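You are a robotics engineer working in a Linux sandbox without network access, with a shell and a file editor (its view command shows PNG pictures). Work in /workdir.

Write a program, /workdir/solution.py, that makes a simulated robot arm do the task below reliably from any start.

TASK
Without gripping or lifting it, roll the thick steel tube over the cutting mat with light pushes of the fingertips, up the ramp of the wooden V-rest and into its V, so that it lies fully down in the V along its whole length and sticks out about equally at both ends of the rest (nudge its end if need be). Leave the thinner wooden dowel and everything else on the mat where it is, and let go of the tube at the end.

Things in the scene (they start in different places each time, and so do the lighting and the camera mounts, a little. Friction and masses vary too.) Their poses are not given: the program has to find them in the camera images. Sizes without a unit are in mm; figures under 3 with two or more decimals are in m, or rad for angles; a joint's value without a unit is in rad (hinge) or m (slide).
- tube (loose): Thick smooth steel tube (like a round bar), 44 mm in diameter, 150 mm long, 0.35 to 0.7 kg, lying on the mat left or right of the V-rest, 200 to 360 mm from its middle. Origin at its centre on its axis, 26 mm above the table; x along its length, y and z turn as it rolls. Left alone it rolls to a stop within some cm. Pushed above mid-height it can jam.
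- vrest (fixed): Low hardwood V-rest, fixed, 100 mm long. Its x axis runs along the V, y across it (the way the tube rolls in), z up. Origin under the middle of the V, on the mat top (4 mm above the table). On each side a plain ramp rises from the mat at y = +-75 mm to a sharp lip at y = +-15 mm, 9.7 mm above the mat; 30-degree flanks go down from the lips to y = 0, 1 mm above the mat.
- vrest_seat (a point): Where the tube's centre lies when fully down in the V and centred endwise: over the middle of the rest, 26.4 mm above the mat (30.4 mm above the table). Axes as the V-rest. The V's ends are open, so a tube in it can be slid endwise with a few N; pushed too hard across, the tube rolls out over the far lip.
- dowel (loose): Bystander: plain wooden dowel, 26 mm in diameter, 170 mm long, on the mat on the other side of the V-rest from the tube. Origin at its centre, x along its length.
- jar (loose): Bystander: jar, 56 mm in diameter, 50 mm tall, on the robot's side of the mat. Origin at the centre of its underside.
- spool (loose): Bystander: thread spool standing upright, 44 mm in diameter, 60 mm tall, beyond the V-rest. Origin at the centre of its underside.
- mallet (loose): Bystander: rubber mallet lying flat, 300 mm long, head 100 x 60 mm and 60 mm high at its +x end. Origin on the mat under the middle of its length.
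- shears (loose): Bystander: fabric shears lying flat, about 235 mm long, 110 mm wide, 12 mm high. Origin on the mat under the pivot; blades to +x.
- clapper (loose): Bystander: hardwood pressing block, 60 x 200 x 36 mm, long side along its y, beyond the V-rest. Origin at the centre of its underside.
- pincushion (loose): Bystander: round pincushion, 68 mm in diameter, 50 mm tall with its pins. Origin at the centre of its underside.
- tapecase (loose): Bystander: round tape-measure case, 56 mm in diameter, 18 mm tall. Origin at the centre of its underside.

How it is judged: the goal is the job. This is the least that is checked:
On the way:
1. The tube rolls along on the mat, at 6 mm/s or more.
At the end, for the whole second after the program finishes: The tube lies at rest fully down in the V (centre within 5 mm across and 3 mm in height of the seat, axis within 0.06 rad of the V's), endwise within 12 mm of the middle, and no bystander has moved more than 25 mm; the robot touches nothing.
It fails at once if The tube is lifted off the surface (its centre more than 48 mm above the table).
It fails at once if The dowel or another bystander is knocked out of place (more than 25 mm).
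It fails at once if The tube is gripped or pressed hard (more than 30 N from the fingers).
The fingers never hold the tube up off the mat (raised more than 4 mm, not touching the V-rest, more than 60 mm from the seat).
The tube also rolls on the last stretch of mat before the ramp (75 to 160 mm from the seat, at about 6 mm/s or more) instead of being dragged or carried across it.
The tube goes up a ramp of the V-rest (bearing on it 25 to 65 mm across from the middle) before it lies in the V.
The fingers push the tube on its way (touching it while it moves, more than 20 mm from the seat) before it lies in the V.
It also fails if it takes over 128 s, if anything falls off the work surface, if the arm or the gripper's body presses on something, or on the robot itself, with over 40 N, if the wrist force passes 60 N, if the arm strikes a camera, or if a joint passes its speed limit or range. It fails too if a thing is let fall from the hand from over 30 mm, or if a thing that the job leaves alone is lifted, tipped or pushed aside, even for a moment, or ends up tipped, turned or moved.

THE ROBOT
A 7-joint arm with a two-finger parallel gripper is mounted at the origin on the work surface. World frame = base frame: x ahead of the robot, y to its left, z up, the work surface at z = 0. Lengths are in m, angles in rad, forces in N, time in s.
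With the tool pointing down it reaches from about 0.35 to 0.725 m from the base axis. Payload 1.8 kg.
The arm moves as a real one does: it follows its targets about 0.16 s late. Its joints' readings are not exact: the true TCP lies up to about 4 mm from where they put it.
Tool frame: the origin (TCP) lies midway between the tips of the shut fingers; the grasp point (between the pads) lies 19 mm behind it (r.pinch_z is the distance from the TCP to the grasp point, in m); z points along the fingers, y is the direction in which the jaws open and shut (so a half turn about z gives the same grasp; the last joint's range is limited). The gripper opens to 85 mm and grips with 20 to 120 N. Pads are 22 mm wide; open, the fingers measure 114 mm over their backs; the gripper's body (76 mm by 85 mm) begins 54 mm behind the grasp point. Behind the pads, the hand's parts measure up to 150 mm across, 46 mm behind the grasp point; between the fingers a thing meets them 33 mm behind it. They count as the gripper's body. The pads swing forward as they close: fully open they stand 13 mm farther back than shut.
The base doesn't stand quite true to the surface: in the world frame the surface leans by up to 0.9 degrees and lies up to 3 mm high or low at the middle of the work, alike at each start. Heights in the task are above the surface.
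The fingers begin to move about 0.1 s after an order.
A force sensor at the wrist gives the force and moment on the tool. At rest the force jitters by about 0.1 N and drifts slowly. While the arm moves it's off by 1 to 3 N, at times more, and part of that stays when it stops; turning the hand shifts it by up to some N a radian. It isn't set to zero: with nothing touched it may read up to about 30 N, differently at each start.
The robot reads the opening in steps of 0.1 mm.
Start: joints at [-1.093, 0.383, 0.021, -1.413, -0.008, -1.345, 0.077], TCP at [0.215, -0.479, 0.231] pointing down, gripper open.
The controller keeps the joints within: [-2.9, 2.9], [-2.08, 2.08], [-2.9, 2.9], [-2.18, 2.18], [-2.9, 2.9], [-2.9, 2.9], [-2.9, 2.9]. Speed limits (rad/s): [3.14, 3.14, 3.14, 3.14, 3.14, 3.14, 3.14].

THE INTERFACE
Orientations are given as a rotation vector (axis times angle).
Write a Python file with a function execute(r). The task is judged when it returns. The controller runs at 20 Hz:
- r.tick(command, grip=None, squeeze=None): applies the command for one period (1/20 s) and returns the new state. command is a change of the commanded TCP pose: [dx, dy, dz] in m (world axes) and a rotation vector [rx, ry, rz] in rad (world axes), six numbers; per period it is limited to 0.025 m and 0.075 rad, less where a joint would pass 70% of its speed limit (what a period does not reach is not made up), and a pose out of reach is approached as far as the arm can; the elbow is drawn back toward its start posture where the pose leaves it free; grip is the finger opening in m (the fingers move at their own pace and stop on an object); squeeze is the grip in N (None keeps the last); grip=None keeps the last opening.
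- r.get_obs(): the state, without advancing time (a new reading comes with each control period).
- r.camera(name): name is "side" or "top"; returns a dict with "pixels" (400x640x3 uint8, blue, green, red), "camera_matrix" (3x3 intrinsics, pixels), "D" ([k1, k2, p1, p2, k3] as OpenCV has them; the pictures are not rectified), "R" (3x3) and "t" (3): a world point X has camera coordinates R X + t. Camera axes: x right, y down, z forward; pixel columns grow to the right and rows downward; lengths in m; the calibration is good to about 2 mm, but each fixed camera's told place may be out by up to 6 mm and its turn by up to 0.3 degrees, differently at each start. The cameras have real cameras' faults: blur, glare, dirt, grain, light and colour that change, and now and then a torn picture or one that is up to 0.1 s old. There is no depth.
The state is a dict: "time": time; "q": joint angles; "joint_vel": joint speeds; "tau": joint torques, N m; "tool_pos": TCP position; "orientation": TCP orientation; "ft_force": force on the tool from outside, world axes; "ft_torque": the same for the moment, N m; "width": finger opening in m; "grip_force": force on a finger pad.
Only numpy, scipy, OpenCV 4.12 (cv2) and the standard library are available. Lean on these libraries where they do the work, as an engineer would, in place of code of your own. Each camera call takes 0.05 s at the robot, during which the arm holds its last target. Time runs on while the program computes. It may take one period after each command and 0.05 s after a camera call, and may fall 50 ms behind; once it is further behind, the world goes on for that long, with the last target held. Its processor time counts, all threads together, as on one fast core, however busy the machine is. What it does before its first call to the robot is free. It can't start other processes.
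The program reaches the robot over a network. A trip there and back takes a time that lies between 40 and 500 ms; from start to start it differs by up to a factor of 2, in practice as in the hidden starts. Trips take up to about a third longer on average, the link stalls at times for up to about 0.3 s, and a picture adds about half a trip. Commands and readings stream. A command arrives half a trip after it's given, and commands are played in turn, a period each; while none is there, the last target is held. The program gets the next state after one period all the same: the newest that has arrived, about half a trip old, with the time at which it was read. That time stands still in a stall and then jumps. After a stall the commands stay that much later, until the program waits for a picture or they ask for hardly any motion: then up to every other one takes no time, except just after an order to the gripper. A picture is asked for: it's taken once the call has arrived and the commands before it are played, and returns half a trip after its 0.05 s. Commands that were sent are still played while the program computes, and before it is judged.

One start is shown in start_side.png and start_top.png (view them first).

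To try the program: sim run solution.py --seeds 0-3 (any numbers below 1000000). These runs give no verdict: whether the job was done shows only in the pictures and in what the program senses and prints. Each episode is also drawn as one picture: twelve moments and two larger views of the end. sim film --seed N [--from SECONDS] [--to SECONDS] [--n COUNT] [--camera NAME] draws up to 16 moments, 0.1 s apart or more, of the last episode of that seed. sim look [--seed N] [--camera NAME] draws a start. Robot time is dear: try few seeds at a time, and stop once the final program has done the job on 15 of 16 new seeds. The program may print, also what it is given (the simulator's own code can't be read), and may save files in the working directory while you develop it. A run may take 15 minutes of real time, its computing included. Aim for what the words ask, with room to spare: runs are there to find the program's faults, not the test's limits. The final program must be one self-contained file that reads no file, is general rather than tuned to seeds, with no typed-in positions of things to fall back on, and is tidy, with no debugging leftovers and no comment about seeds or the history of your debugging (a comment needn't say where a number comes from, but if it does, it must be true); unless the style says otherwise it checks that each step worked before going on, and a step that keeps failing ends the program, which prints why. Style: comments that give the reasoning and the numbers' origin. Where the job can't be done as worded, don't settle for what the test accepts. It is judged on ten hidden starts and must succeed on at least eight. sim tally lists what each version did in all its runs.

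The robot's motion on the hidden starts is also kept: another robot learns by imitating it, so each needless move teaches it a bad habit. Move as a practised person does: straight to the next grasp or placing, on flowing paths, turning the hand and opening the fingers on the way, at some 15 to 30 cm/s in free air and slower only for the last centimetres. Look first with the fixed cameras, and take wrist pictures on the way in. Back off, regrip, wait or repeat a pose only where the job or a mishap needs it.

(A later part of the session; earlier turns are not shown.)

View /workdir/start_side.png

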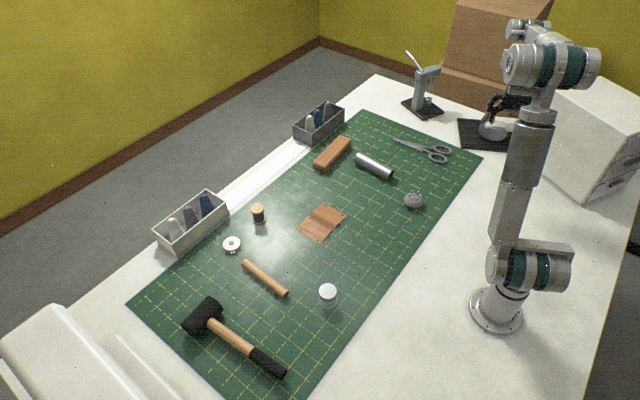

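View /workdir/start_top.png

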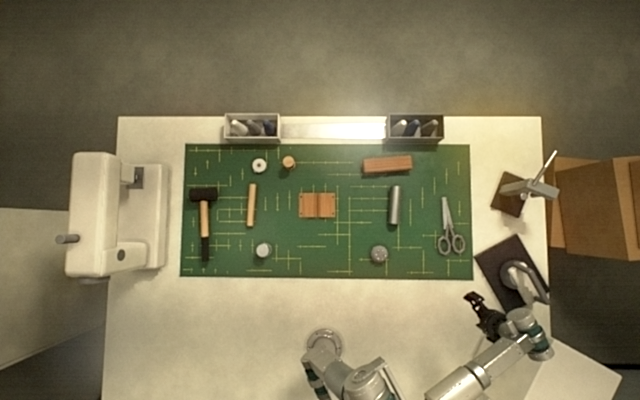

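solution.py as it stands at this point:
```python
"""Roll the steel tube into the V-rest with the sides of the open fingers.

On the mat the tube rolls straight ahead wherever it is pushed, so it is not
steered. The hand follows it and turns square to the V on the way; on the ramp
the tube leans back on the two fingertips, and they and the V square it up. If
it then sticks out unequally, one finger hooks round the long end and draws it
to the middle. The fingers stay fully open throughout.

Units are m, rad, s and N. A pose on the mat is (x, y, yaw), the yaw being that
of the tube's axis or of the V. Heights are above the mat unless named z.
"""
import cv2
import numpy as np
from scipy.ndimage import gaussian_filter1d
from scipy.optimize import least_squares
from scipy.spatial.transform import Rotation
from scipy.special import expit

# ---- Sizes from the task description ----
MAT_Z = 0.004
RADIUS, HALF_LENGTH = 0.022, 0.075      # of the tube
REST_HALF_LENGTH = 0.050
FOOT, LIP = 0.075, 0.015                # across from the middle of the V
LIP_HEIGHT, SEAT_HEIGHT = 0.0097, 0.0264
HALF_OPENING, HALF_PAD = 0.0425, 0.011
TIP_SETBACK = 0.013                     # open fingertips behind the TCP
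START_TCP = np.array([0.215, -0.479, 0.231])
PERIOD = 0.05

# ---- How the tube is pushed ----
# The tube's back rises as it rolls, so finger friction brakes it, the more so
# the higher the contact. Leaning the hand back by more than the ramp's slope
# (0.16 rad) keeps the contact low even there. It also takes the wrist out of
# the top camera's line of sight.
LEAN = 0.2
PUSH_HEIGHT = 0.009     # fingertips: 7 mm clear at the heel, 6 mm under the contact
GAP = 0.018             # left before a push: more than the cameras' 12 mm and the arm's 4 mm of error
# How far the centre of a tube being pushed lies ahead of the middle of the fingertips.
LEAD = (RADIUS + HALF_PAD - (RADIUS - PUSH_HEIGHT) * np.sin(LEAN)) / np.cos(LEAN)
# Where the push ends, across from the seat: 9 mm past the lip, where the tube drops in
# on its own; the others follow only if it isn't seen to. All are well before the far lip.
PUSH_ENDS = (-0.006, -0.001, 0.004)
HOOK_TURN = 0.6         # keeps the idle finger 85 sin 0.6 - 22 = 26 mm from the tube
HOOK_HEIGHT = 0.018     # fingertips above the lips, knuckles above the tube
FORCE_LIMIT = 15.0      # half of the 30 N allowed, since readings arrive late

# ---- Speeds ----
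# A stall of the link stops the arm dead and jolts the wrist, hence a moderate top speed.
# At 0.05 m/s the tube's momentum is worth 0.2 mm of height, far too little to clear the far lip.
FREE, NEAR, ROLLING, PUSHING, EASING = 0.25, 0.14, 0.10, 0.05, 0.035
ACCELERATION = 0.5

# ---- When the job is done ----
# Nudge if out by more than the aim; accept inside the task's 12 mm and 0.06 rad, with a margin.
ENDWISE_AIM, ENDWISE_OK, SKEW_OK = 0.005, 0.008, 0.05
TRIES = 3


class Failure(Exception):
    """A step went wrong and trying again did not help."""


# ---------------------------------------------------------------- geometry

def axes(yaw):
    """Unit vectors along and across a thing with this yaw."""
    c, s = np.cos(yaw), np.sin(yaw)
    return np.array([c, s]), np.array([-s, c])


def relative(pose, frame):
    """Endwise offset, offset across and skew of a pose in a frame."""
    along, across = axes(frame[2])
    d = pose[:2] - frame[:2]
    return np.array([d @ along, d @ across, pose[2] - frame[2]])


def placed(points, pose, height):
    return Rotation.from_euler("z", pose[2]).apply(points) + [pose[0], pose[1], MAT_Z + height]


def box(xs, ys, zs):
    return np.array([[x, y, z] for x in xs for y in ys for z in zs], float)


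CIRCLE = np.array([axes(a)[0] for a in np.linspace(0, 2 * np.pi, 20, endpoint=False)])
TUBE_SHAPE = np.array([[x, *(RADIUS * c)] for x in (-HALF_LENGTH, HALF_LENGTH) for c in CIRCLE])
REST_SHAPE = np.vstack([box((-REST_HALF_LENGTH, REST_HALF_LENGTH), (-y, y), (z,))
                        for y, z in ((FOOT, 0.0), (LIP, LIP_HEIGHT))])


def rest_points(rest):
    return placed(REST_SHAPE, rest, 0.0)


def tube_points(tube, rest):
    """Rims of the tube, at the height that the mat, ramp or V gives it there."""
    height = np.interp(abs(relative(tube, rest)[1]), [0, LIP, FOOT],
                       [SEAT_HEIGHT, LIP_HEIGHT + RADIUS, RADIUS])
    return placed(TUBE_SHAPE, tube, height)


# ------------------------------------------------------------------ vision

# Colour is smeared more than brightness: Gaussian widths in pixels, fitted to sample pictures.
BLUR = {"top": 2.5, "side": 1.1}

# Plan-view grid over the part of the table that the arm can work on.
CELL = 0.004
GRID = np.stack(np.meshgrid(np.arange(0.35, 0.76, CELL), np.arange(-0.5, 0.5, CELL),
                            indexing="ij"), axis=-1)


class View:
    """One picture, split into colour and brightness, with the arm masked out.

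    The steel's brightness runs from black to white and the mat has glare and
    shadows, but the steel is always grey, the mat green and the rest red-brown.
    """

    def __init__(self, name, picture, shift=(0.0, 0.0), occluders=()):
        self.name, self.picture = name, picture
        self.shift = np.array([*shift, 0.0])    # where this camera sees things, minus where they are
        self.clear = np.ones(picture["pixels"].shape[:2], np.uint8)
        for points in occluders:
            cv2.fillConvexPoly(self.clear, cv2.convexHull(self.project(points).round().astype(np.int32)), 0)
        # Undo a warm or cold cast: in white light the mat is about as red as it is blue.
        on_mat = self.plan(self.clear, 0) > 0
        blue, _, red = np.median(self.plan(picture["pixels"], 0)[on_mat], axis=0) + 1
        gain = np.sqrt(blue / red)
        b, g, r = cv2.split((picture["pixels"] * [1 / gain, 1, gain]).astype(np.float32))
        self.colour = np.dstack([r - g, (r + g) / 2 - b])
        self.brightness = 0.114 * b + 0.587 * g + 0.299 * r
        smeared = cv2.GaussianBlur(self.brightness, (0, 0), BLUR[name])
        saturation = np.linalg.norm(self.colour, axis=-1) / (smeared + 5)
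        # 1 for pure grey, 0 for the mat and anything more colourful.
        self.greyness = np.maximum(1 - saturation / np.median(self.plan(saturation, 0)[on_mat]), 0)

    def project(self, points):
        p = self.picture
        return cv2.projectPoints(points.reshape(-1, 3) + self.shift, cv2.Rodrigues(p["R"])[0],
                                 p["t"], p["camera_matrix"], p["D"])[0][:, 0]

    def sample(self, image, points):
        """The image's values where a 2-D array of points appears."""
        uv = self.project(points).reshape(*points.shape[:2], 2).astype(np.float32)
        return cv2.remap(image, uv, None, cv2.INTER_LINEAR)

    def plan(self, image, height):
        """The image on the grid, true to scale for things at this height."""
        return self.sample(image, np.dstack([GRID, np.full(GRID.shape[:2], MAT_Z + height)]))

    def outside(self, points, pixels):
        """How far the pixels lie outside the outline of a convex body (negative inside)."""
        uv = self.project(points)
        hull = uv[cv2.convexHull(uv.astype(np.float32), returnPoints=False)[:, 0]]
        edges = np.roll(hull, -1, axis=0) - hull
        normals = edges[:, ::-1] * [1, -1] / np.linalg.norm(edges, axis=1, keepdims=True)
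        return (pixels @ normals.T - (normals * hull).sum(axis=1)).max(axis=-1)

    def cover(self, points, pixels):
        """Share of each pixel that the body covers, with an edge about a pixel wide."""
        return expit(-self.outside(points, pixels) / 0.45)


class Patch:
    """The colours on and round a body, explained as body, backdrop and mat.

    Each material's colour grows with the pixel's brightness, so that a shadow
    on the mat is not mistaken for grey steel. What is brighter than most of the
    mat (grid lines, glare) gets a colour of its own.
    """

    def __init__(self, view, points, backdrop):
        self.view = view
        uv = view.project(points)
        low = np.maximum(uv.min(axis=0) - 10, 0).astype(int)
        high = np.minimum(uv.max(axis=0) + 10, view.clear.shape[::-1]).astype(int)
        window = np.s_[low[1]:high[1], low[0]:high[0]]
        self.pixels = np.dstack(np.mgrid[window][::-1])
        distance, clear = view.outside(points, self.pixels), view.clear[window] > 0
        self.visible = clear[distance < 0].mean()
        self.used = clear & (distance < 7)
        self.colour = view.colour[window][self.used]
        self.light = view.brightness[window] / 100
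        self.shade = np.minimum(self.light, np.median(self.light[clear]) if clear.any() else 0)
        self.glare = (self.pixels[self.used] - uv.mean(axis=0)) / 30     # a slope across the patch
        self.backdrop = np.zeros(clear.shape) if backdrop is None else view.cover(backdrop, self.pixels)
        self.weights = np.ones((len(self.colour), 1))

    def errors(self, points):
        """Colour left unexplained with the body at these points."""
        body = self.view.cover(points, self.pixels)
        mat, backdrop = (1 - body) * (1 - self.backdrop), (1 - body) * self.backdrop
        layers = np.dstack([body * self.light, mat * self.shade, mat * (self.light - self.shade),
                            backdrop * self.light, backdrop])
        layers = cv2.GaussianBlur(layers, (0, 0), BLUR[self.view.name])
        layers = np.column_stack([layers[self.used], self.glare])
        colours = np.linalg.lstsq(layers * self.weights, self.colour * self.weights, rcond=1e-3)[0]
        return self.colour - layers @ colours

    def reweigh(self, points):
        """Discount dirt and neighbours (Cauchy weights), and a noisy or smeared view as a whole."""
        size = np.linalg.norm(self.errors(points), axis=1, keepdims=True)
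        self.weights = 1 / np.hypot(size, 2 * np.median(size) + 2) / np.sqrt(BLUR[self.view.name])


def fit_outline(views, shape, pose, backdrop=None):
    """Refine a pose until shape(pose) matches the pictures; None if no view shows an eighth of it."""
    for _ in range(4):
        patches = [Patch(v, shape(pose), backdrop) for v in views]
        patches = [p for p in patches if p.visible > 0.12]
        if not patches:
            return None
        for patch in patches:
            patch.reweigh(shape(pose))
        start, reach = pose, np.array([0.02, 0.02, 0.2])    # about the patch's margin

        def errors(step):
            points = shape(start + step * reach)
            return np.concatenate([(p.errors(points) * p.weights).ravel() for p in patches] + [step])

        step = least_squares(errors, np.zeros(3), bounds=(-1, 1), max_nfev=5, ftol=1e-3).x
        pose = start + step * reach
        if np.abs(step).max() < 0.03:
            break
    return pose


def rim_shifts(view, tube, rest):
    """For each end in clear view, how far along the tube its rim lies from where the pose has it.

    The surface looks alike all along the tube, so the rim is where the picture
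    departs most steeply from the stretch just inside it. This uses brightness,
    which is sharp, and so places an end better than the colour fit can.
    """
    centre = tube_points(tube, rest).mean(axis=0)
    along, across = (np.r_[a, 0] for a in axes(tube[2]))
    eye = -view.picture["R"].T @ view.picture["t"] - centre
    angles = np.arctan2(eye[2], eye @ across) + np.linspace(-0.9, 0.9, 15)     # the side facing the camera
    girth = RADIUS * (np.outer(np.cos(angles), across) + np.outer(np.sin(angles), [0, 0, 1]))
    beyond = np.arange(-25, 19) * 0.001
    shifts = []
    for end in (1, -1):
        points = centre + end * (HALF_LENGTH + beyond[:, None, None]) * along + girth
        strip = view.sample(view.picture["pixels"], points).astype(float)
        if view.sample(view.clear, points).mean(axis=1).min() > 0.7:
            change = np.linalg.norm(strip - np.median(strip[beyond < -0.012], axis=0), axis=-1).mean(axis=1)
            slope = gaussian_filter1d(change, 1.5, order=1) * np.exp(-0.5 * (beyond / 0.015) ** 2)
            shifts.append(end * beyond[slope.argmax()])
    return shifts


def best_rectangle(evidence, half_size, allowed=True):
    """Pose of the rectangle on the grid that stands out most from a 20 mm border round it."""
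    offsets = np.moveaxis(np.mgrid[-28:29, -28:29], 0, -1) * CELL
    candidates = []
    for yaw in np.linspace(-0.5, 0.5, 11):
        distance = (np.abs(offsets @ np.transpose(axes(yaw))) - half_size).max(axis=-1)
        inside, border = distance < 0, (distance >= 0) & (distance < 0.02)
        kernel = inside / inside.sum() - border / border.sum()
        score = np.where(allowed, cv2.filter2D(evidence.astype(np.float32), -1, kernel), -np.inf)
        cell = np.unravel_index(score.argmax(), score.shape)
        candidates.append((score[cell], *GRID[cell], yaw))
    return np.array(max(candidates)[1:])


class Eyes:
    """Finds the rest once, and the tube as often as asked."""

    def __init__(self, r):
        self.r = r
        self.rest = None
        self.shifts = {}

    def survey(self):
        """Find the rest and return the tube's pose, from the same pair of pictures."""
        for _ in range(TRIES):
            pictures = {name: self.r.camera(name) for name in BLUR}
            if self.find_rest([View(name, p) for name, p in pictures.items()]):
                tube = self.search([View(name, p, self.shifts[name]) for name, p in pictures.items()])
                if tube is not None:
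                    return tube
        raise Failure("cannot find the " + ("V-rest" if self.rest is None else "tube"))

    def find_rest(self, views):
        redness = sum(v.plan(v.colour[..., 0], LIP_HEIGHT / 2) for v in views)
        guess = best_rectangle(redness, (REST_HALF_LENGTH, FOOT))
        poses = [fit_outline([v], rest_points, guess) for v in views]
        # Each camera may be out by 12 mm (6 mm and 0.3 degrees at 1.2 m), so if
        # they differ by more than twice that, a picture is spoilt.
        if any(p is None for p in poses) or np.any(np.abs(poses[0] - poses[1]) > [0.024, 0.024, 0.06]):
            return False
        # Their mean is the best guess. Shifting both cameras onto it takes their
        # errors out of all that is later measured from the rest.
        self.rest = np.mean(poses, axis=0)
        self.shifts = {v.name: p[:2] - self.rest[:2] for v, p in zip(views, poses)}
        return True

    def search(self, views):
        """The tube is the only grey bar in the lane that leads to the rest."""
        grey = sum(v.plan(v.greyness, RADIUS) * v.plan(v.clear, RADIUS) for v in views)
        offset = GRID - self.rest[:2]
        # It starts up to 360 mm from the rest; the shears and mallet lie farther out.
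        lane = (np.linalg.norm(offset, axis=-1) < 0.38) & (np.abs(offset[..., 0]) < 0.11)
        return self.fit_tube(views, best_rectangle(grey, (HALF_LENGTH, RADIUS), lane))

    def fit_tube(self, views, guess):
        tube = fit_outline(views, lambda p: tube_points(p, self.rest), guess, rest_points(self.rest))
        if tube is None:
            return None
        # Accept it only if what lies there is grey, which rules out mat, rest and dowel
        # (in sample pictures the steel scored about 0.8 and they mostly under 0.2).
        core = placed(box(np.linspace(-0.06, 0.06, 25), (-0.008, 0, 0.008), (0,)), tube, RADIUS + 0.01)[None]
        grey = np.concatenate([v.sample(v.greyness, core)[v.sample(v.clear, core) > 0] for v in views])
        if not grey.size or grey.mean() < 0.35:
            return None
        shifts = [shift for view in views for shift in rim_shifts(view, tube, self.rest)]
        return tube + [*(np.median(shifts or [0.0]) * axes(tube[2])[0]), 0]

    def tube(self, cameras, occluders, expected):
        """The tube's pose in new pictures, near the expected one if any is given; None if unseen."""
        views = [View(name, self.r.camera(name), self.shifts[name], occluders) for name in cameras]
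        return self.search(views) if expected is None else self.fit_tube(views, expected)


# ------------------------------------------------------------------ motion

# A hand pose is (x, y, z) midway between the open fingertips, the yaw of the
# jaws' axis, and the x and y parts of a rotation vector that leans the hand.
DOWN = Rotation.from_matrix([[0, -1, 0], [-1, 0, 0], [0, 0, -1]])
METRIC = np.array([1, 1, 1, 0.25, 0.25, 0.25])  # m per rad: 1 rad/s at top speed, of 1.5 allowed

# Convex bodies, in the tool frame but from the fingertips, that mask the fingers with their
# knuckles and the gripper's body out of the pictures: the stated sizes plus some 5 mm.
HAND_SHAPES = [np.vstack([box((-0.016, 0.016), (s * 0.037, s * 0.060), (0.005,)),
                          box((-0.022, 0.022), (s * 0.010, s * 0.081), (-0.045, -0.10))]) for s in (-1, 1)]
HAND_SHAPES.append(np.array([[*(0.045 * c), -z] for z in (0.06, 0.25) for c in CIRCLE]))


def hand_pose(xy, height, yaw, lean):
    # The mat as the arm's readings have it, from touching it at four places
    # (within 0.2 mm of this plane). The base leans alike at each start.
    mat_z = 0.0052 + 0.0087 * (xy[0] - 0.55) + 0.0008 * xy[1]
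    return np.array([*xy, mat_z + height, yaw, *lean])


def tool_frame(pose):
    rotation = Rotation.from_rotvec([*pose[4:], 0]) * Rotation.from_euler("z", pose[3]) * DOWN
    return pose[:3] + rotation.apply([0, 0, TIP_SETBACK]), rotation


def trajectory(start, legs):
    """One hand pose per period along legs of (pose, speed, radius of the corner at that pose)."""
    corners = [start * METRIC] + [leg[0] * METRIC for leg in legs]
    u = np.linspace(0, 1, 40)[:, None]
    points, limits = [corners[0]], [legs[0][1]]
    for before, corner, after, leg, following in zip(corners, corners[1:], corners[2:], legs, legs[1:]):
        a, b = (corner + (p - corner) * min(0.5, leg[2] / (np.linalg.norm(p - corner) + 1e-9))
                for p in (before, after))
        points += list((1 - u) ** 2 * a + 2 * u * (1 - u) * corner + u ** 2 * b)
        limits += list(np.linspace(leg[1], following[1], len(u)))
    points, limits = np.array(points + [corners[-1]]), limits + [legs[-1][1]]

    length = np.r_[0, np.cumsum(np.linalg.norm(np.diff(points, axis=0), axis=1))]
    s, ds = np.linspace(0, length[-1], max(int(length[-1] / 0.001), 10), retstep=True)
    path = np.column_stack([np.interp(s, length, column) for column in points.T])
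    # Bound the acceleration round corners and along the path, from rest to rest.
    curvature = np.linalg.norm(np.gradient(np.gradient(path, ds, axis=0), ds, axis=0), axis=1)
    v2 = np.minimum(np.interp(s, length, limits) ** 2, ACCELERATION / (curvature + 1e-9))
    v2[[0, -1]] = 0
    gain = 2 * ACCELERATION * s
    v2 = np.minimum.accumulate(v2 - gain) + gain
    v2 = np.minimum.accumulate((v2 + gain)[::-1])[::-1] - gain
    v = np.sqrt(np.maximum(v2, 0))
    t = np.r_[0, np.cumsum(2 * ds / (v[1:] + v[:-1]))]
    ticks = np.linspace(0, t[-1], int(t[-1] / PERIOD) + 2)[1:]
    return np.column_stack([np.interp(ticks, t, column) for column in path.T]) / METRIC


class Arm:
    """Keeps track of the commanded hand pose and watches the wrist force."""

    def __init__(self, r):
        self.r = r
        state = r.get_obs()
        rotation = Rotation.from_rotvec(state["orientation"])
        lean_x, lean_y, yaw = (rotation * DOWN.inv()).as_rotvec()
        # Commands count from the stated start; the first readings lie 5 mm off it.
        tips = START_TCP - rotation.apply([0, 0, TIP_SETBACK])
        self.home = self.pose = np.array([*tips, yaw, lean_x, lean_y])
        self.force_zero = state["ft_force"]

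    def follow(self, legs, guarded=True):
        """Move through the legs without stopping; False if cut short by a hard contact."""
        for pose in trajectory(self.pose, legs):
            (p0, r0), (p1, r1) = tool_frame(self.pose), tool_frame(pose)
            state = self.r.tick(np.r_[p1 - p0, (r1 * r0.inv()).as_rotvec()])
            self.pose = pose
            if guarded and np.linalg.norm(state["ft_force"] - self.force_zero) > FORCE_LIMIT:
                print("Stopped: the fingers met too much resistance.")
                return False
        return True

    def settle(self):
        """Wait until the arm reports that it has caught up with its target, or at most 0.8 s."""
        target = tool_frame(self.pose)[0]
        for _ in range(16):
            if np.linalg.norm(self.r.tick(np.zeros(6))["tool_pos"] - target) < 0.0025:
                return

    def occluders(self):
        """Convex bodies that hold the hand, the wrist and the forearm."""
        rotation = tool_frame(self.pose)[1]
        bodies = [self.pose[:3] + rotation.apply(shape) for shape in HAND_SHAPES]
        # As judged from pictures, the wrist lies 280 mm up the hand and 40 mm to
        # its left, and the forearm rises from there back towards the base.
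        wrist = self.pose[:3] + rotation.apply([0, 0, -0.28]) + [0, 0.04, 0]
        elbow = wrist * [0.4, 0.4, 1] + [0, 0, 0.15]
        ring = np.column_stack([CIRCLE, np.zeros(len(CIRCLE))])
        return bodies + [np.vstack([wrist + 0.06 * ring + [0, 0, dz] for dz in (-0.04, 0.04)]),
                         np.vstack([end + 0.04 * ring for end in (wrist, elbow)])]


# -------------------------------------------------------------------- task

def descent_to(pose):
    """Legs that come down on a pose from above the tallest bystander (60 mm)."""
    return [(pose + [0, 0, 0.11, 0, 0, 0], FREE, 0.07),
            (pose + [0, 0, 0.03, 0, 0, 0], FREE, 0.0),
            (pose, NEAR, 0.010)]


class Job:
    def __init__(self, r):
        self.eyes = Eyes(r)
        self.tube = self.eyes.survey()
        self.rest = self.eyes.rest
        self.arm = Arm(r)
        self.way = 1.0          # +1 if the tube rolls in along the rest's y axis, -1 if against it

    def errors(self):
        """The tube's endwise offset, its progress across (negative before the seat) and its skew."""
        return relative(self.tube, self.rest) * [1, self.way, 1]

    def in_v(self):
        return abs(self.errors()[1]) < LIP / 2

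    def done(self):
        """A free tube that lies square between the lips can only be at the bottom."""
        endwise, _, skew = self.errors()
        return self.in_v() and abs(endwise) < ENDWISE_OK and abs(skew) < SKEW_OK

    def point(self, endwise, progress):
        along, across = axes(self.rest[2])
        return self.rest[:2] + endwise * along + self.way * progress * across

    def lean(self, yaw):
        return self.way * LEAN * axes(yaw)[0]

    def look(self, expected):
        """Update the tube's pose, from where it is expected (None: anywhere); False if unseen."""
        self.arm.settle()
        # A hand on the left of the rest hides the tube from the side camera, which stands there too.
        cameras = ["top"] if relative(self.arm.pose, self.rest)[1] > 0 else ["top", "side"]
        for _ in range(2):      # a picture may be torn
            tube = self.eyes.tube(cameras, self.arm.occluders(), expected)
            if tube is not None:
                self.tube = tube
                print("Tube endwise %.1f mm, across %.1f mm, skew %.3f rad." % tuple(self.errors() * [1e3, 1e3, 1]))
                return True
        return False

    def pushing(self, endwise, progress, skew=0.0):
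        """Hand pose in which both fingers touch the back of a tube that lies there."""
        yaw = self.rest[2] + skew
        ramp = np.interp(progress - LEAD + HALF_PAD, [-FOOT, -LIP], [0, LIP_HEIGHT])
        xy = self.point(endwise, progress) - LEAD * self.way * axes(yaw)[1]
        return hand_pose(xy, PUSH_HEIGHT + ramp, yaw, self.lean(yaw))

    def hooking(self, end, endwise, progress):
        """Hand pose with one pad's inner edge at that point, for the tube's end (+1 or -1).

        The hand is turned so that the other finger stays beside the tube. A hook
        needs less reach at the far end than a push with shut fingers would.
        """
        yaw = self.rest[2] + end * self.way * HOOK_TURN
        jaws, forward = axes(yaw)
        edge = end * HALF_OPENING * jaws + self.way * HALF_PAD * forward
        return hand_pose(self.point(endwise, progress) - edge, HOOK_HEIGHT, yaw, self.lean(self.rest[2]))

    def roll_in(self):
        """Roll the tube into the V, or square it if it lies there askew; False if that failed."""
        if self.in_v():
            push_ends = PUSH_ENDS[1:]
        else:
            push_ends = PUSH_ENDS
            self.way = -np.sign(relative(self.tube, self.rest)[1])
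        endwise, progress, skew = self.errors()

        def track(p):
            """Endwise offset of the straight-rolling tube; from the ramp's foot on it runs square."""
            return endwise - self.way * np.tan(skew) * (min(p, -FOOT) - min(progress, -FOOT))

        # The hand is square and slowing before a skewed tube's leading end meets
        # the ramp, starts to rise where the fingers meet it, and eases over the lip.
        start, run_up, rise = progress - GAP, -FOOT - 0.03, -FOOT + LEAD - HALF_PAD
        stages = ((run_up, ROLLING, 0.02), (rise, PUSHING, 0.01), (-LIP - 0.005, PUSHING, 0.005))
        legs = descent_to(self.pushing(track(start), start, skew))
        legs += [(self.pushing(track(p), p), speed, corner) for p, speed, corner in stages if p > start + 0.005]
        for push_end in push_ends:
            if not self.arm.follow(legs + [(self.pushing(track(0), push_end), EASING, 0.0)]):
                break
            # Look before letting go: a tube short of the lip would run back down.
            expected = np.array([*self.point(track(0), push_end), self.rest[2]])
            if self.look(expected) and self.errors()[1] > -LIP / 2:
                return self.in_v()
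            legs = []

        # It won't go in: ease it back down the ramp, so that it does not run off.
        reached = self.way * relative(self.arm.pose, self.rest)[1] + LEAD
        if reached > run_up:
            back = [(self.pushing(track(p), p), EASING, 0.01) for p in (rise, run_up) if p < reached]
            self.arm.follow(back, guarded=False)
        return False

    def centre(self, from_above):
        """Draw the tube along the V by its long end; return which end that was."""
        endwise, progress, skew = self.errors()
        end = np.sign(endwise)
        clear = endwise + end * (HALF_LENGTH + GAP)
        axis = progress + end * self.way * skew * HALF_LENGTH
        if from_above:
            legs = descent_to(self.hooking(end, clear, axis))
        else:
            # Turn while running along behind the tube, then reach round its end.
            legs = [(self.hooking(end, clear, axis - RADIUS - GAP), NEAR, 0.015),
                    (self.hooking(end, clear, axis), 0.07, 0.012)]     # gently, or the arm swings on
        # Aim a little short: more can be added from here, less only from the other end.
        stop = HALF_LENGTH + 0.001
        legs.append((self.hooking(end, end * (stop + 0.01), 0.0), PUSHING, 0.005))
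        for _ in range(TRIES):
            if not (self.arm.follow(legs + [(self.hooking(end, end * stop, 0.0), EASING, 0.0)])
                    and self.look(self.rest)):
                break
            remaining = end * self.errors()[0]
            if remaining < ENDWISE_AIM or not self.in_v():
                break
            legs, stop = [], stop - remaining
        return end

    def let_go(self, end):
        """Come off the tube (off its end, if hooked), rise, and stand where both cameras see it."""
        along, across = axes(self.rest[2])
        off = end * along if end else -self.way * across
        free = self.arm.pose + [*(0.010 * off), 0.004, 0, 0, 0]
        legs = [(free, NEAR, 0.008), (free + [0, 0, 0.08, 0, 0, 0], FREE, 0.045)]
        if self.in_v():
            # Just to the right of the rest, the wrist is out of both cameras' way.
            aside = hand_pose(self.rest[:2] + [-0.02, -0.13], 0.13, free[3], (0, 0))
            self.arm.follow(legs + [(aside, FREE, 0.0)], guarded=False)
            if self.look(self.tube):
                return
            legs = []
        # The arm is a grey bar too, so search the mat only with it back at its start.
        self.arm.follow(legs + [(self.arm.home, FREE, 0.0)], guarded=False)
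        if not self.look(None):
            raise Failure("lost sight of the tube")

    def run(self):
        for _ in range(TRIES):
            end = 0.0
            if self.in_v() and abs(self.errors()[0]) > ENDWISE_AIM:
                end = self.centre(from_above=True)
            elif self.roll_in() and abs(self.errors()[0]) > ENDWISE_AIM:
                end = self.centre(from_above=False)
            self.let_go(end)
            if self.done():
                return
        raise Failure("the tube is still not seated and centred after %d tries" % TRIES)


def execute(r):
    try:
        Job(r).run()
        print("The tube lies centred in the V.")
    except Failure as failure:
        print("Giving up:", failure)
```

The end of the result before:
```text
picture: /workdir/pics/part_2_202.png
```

```bash
cd /workdir; sim run solution.py --seeds 204-209 | grep -v -e drawn -e printed
```

```text
seed 204: ran (18.87 s, 0.3 s of it while the program computed)
  peaks (forces smoothed over 0.04 s; joint_speed as a share of its limit): {'wrist_N': 4.82, 'joint_speed': 0.45}
    Tube endwise -52.8 mm, across -1.8 mm, skew -0.024 rad.
    Tube endwise 0.5 mm, across 0.9 mm, skew -0.007 rad.
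    Tube endwise 0.2 mm, across -0.2 mm, skew -0.016 rad.
    The tube lies centred in the V.
seed 205: ran (18.99 s, 0.26 s of it while the program computed)
  peaks (forces smoothed over 0.04 s; joint_speed as a share of its limit): {'wrist_N': 3.12, 'joint_speed': 0.52}
    Tube endwise -64.6 mm, across -1.6 mm, skew 0.080 rad.
    Tube endwise -0.1 mm, across -0.9 mm, skew -0.009 rad.
    Tube endwise -0.6 mm, across -1.6 mm, skew -0.029 rad.
    The tube lies centred in the V.
seed 206: ran (16.91 s, 0.27 s of it while the program computed)
  peaks (forces smoothed over 0.04 s; joint_speed as a share of its limit): {'wrist_N': 4.42, 'joint_speed': 0.53}
    Tube endwise -15.2 mm, across -1.0 mm, skew -0.018 rad.
    Tube endwise -0.2 mm, across -0.8 mm, skew -0.009 rad.
    Tube endwise 0.3 mm, across 0.7 mm, skew -0.018 rad.
    The tube lies centred in the V.
seed 207: ran (17.45 s, 0.37 s of it while the program computed)
  peaks (forces smoothed over 0.04 s; joint_speed as a share of its limit): {'wrist_N': 3.51, 'joint_speed': 0.6}
    Tube endwise 32.3 mm, across 0.2 mm, skew -0.054 rad.
    Tube endwise -1.3 mm, across 5.2 mm, skew 0.037 rad.
    Tube endwise -0.3 mm, across 1.7 mm, skew -0.013 rad.
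    The tube lies centred in the V.
seed 208: ran (17.91 s, 0.29 s of it while the program computed)
  peaks (forces smoothed over 0.04 s; joint_speed as a share of its limit): {'wrist_N': 5.05, 'joint_speed': 0.71}
    Tube endwise -63.0 mm, across -0.3 mm, skew -0.093 rad.
    Tube endwise 3.6 mm, across 0.1 mm, skew -0.004 rad.
    Tube endwise 2.3 mm, across 1.1 mm, skew -0.018 rad.
    The tube lies centred in the V.
seed 209: ran (17.4 s, 0.3 s of it while the program computed)
  peaks (forces smoothed over 0.04 s; joint_speed as a share of its limit): {'wrist_N': 4.71, 'joint_speed': 0.4}
    Tube endwise 9.2 mm, across -0.5 mm, skew -0.002 rad.
    Tube endwise 4.6 mm, across -0.4 mm, skew -0.020 rad.
    Tube endwise 4.8 mm, across 0.4 mm, skew -0.016 rad.
    The tube lies centred in the V.
6 run
```

```bash
cd /workdir; cat solution.py wrap.py > t.py; sim run t.py --seeds 208 | head -3; python3 - <<'E'
import pickle,numpy as np,glob,os
np.set_printoptions(precision=2,suppress=True,linewidth=200)
f=sorted(glob.glob('data/r_*.pkl'),key=os.path.getmtime)[-1]
log=pickle.load(open(f,'rb'))[0];t=np.array([o['time'] for c,o in log]);v=np.array([o['joint_vel'] for c,o in log])
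print(abs(v).max(0)/3.14,[(round(t[i],1),round(t[i+1]-t[i],2)) for i in np.where(np.diff(t)>.1)[0]])
j=abs(v[2:]-2*v[1:-1]+v[:-2]).max(1)
for i in range(1,len(log)-1):
    if j[max(i-2,0):i+1].max()>.45:c,o=log[i];print(round(o['time'],2),(c*1e3).round(1),(o['tool_pos']*1e3).round(),o['joint_vel'],o['ft_force']-log[0][1]['ft_force'])
E
```

```text
seed 208: ran (18.18 s, 0.53 s of it while the program computed)
  peaks (forces smoothed over 0.04 s; joint_speed as a share of its limit): {'wrist_N': 4.99, 'joint_speed': 0.7}
  printed:
[0.1  0.13 0.04 0.16 0.11 0.11 0.7 ] [(np.float64(8.2), np.float64(0.89)), (np.float64(10.5), np.float64(0.22)), (np.float64(11.1), np.float64(0.23)), (np.float64(13.1), np.float64(1.02))]
4.06 [-0.5  4.9 -0.  -0.  -0.  -1.7] [ 558. -342.   -2.] [ 0.12 -0.15 -0.02 -0.29 -0.06  0.19  0.1 ] [-0.54 -0.78  0.27]
4.11 [-0.5  4.9 -0.  -0.  -0.  -1.7] [ 559. -336.   -1.] [ 0.12 -0.16 -0.03 -0.29  0.22  0.18  0.1 ] [-1.17 -0.88  0.39]
4.16 [-0.5  4.9 -0.  -0.  -0.  -1.7] [ 560. -328.   -0.] [ 0.15 -0.16  0.01 -0.3  -0.1   0.2  -2.2 ] [ 1.01  0.71 -0.23]
4.22 [-0.5  4.9 -0.  -0.  -0.  -1.7] [ 559. -326.    0.] [ 0.16 -0.16 -0.05 -0.29 -0.16  0.19  0.15] [ 0.22 -2.1  -0.06]
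4.27 [-0.5  4.9 -0.  -0.  -0.  -1.7] [ 559. -321.    1.] [ 0.11 -0.16 -0.11 -0.28  0.25  0.18  0.11] [ 0.48 -2.85  1.05]
4.32 [-0.5  4.9 -0.  -0.  -0.  -1.7] [ 558. -316.    1.] [ 0.04 -0.14  0.03 -0.3   0.2   0.16  0.17] [-0.4  -0.98 -0.42]
4.57 [-0.5  4.9 -0.  -0.  -0.  -1.7] [ 560. -282.    1.] [ 0.19 -0.13 -0.03 -0.26 -0.04  0.16  0.13] [-0.8  -0.52 -0.05]
4.62 [-0.5  4.9 -0.  -0.  -0.  -1.7] [ 560. -276.    2.] [ 0.1  -0.13 -0.02 -0.26  0.2   0.16  0.13] [-0.09 -0.09 -0.06]
4.67 [-0.5  4.9 -0.  -0.  -0.  -1.7] [ 559. -272.    2.] [ 0.12 -0.12 -0.04 -0.25 -0.14  0.16  0.12] [-0.44  0.48 -0.72]
4.72 [-0.5  4.9 -0.  -0.  -0.  -1.7] [ 557. -270.    2.] [ 0.08 -0.12 -0.04 -0.25  0.07  0.15  0.12] [-0.76 -0.42 -0.16]
5.27 [-0.5  4.9 -0.   0.   0.  -1.7] [ 551. -217.    2.] [ 0.17 -0.1  -0.02 -0.21  0.04  0.14  0.13] [-0.27  0.12 -0.46]
5.32 [-0.5  4.9 -0.   0.   0.  -1.7] [ 551. -212.    2.] [ 0.17 -0.1  -0.   -0.21 -0.05  0.14 -0.18] [-0.21  0.73 -0.4 ]
5.37 [-0.5  4.9 -0.   0.   0.  -1.7] [ 550. -208.    2.] [ 0.14 -0.1  -0.01 -0.2  -0.06  0.14  0.12] [-0.15 -0.55  0.31]
10.75 [-0.   3.5  0.   0.   0.   0. ] [478. -48.  10.] [ 0.01 -0.03 -0.05 -0.08  0.05  0.04  0.21] [-1.28  0.92  0.76]
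10.78 [0.1 3.4 0.  0.  0.  0. ] [477. -49.  10.] [ 0.06 -0.03 -0.02 -0.06 -0.14  0.02  0.16] [-0.97  0.05 -0.02]
10.84 [0.6 3.2 0.  0.  0.  0. ] [476. -48.  10.] [ 0.04 -0.01 -0.01 -0.03  0.14  0.02  0.09] [-1.11 -0.14  0.14]
11.7 [ 2.5 -0.2  0.   0.   0.   0. ] [489. -10.  11.] [-0.03  0.08  0.04  0.16 -0.05 -0.07  0.06] [-0.97  0.08 -0.03]
11.75 [ 2.5 -0.2  0.   0.   0.   0. ] [491. -10.  11.] [-0.03  0.08  0.06  0.15 -0.11 -0.22  0.5 ] [-1.38  0.86  0.26]
11.8 [ 2.5 -0.2  0.   0.   0.   0. ] [491. -10.  11.] [-0.02  0.08  0.03  0.11 -0.11 -0.12  0.08] [-4.82  0.29  2.05]
```

```bash
cd /workdir; python3 - <<'E'
s=open('/workdir/solution.py').read()
def R(a,b):
    global s
    assert a in s,a
    s=s.replace(a,b,1)
R("= 0.25, 0.14, 0.10, 0.05, 0.035","= 0.25, 0.14, 0.08, 0.05, 0.035")
R('''        # The hand is square and slowing before a skewed tube's leading end meets
        # the ramp, starts to rise where the fingers meet it, and eases over the lip.
''','''        # The hand meets the heavy tube slowly, since a knock on one finger jerks the wrist.
        # It is square and slowing before a skewed tube's leading end meets the ramp,
        # starts to rise where the fingers meet the ramp, and eases over the lip.
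''')
R('''        stages = ((run_up, ROLLING, 0.02), (rise, PUSHING, 0.01), (-LIP - 0.005, PUSHING, 0.005))
''','''        stages = ((min(progress + 0.012, run_up - 0.01), EASING, 0.008), (run_up, ROLLING, 0.02),
                  (rise, PUSHING, 0.01), (-LIP - 0.005, PUSHING, 0.005))
''')
open('/workdir/solution.py','w').write(s)
E
sim run solution.py --seeds 208 | grep -v -e drawn -e printed; sim run solution.py --seeds 300-303 | grep -v -e drawn -e printed
```

```text
seed 208: ran (19.22 s, 0.28 s of it while the program computed)
  peaks (forces smoothed over 0.04 s; joint_speed as a share of its limit): {'wrist_N': 4.88, 'joint_speed': 0.31}
    Tube endwise -72.5 mm, across 0.2 mm, skew -0.108 rad.
    Tube endwise 3.5 mm, across -0.3 mm, skew -0.008 rad.
    Tube endwise 2.1 mm, across 0.8 mm, skew -0.020 rad.
    The tube lies centred in the V.
1 run
seed 300: ran (15.61 s, 0.24 s of it while the program computed)
  peaks (forces smoothed over 0.04 s; joint_speed as a share of its limit): {'wrist_N': 2.21, 'joint_speed': 0.19}
    Tube endwise -4.9 mm, across -1.2 mm, skew 0.012 rad.
    Tube endwise -5.5 mm, across -0.6 mm, skew 0.004 rad.
    The tube lies centred in the V.
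seed 301: ran (20.37 s, 0.29 s of it while the program computed)
  peaks (forces smoothed over 0.04 s; joint_speed as a share of its limit): {'wrist_N': 2.78, 'joint_speed': 0.4}
    Tube endwise -15.9 mm, across -3.9 mm, skew -0.014 rad.
    Tube endwise 1.1 mm, across -1.3 mm, skew -0.013 rad.
    Tube endwise 0.3 mm, across -1.2 mm, skew -0.016 rad.
    The tube lies centred in the V.
seed 302: ran (18.96 s, 0.29 s of it while the program computed)
  peaks (forces smoothed over 0.04 s; joint_speed as a share of its limit): {'wrist_N': 5.17, 'joint_speed': 0.33}
    Tube endwise -26.3 mm, across -3.8 mm, skew -0.020 rad.
    Tube endwise 2.2 mm, across -2.2 mm, skew -0.012 rad.
    Tube endwise 2.3 mm, across -1.4 mm, skew -0.020 rad.
    The tube lies centred in the V.
seed 303: ran (17.95 s, 0.25 s of it while the program computed)
  peaks (forces smoothed over 0.04 s; joint_speed as a share of its limit): {'wrist_N': 2.75, 'joint_speed': 0.42}
    Tube endwise -7.6 mm, across -0.5 mm, skew -0.009 rad.
    Tube endwise 2.2 mm, across 0.1 mm, skew -0.006 rad.
    Tube endwise 2.0 mm, across 0.8 mm, skew -0.024 rad.
    The tube lies centred in the V.
4 run
```

```bash
cd /workdir; sim run solution.py --seeds 304-309 | grep -v -e drawn -e printed;  sim run solution.py --seeds 310-315 | grep -v -e drawn -e printed
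python3 - <<'E'
import cv2,glob,numpy as np
T=[]
for s in range(300,316):
    im=cv2.imread(glob.glob(f'pics/film_*_{s}.png')[0]);t=cv2.resize(im[810:1000,125:475],None,fx=1.4,fy=1.4,interpolation=2);cv2.putText(t,str(s),(3,20),0,.7,(0,0,255),2);T.append(t)
cv2.imwrite('v.png',np.vstack([np.hstack(T[i:i+4]) for i in range(0,16,4)]))
T=[]
for s in range(300,316):
    im=cv2.imread(glob.glob(f'pics/film_*_{s}.png')[0]);a=cv2.resize(im[45:215,30:240],None,fx=1.15,fy=1.15,interpolation=2);b=cv2.resize(im[495:665,930:1140],None,fx=1.15,fy=1.15,interpolation=2);T.append(np.hstack([a,cv2.absdiff(a,b)*2]))
cv2.imwrite('v0.png',np.vstack([np.hstack(T[i:i+4]) for i in range(0,16,4)]))
E
```

View /workdir/v.png

View /workdir/v0.png

```text
seed 304: ran (20.26 s, 0.3 s of it while the program computed)
  peaks (forces smoothed over 0.04 s; joint_speed as a share of its limit): {'wrist_N': 2.59, 'joint_speed': 0.34}
    Tube endwise -37.5 mm, across -3.0 mm, skew 0.002 rad.
    Tube endwise 2.7 mm, across -0.4 mm, skew 0.017 rad.
    Tube endwise 1.3 mm, across -0.2 mm, skew -0.006 rad.
    The tube lies centred in the V.
seed 305: ran (18.72 s, 0.27 s of it while the program computed)
  peaks (forces smoothed over 0.04 s; joint_speed as a share of its limit): {'wrist_N': 4.47, 'joint_speed': 0.46}
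    Tube endwise -33.4 mm, across -0.9 mm, skew -0.019 rad.
    Tube endwise -0.2 mm, across -1.0 mm, skew -0.025 rad.
    Tube endwise -1.1 mm, across -0.7 mm, skew -0.009 rad.
    The tube lies centred in the V.
seed 306: ran (19.81 s, 0.34 s of it while the program computed)
  peaks (forces smoothed over 0.04 s; joint_speed as a share of its limit): {'wrist_N': 3.17, 'joint_speed': 0.37}
    Tube endwise 8.0 mm, across -0.8 mm, skew -0.002 rad.
    Tube endwise 0.5 mm, across -0.6 mm, skew -0.020 rad.
    Tube endwise 2.1 mm, across -0.2 mm, skew -0.018 rad.
    The tube lies centred in the V.
seed 307: ran (77.55 s, 1.16 s of it while the program computed)
  peaks (forces smoothed over 0.04 s; joint_speed as a share of its limit): {'wrist_N': 2.08, 'joint_speed': 0.74}
    Tube endwise 170.1 mm, across -219.0 mm, skew -0.285 rad.
    Tube endwise 169.1 mm, across -219.2 mm, skew -0.280 rad.
    Tube endwise 170.2 mm, across -219.1 mm, skew -0.299 rad.
    Giving up: the tube is still not seated and centred after 3 tries
seed 308: ran (19.52 s, 0.24 s of it while the program computed)
  peaks (forces smoothed over 0.04 s; joint_speed as a share of its limit): {'wrist_N': 3.39, 'joint_speed': 0.4}
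    Tube endwise -16.2 mm, across -3.1 mm, skew 0.013 rad.
    Tube endwise -0.3 mm, across -3.2 mm, skew -0.033 rad.
    Tube endwise -2.5 mm, across 0.0 mm, skew -0.014 rad.
    The tube lies centred in the V.
seed 309: ran (19.22 s, 0.28 s of it while the program computed)
  peaks (forces smoothed over 0.04 s; joint_speed as a share of its limit): {'wrist_N': 3.6, 'joint_speed': 0.3}
    Tube endwise -8.3 mm, across -2.6 mm, skew 0.007 rad.
    Tube endwise 4.1 mm, across -1.5 mm, skew -0.021 rad.
    Tube endwise 3.9 mm, across 1.0 mm, skew -0.008 rad.
    The tube lies centred in the V.
6 run
seed 310: ran (14.6 s, 0.28 s of it while the program computed)
  peaks (forces smoothed over 0.04 s; joint_speed as a share of its limit): {'wrist_N': 4.42, 'joint_speed': 0.48}
    Tube endwise -3.0 mm, across -4.8 mm, skew -0.038 rad.
    Tube endwise -3.1 mm, across -1.8 mm, skew -0.042 rad.
    The tube lies centred in the V.
seed 311: ran (19.85 s, 0.28 s of it while the program computed)
  peaks (forces smoothed over 0.04 s; joint_speed as a share of its limit): {'wrist_N': 3.51, 'joint_speed': 0.3}
    Tube endwise -13.7 mm, across -0.4 mm, skew -0.040 rad.
    Tube endwise 2.5 mm, across 0.3 mm, skew -0.025 rad.
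    Tube endwise 0.8 mm, across 0.6 mm, skew -0.017 rad.
    The tube lies centred in the V.
seed 312: ran (19.46 s, 0.31 s of it while the program computed)
  peaks (forces smoothed over 0.04 s; joint_speed as a share of its limit): {'wrist_N': 5.61, 'joint_speed': 0.32}
    Tube endwise 35.3 mm, across -1.4 mm, skew 0.004 rad.
    Tube endwise 0.6 mm, across 0.3 mm, skew -0.019 rad.
    Tube endwise 1.3 mm, across 0.7 mm, skew -0.013 rad.
    The tube lies centred in the V.
seed 313: ran (17.54 s, 0.35 s of it while the program computed)
  peaks (forces smoothed over 0.04 s; joint_speed as a share of its limit): {'wrist_N': 3.87, 'joint_speed': 0.4}
    Tube endwise -44.9 mm, across 1.4 mm, skew -0.068 rad.
    Tube endwise 1.7 mm, across -0.0 mm, skew -0.021 rad.
    Tube endwise 0.8 mm, across 0.6 mm, skew -0.035 rad.
    The tube lies centred in the V.
seed 314: ran (20.19 s, 0.24 s of it while the program computed)
  peaks (forces smoothed over 0.04 s; joint_speed as a share of its limit): {'wrist_N': 4.38, 'joint_speed': 0.41}
    Tube endwise -55.8 mm, across -2.5 mm, skew -0.017 rad.
    Tube endwise 4.7 mm, across -2.3 mm, skew 0.011 rad.
    Tube endwise 2.1 mm, across -0.4 mm, skew -0.012 rad.
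    The tube lies centred in the V.
seed 315: ran (18.38 s, 0.25 s of it while the program computed)
  peaks (forces smoothed over 0.04 s; joint_speed as a share of its limit): {'wrist_N': 4.63, 'joint_speed': 0.27}
    Tube endwise 29.3 mm, across -0.7 mm, skew -0.018 rad.
    Tube endwise -0.1 mm, across -0.2 mm, skew 0.014 rad.
    Tube endwise 0.7 mm, across 0.3 mm, skew -0.019 rad.
    The tube lies centred in the V.
6 run
```

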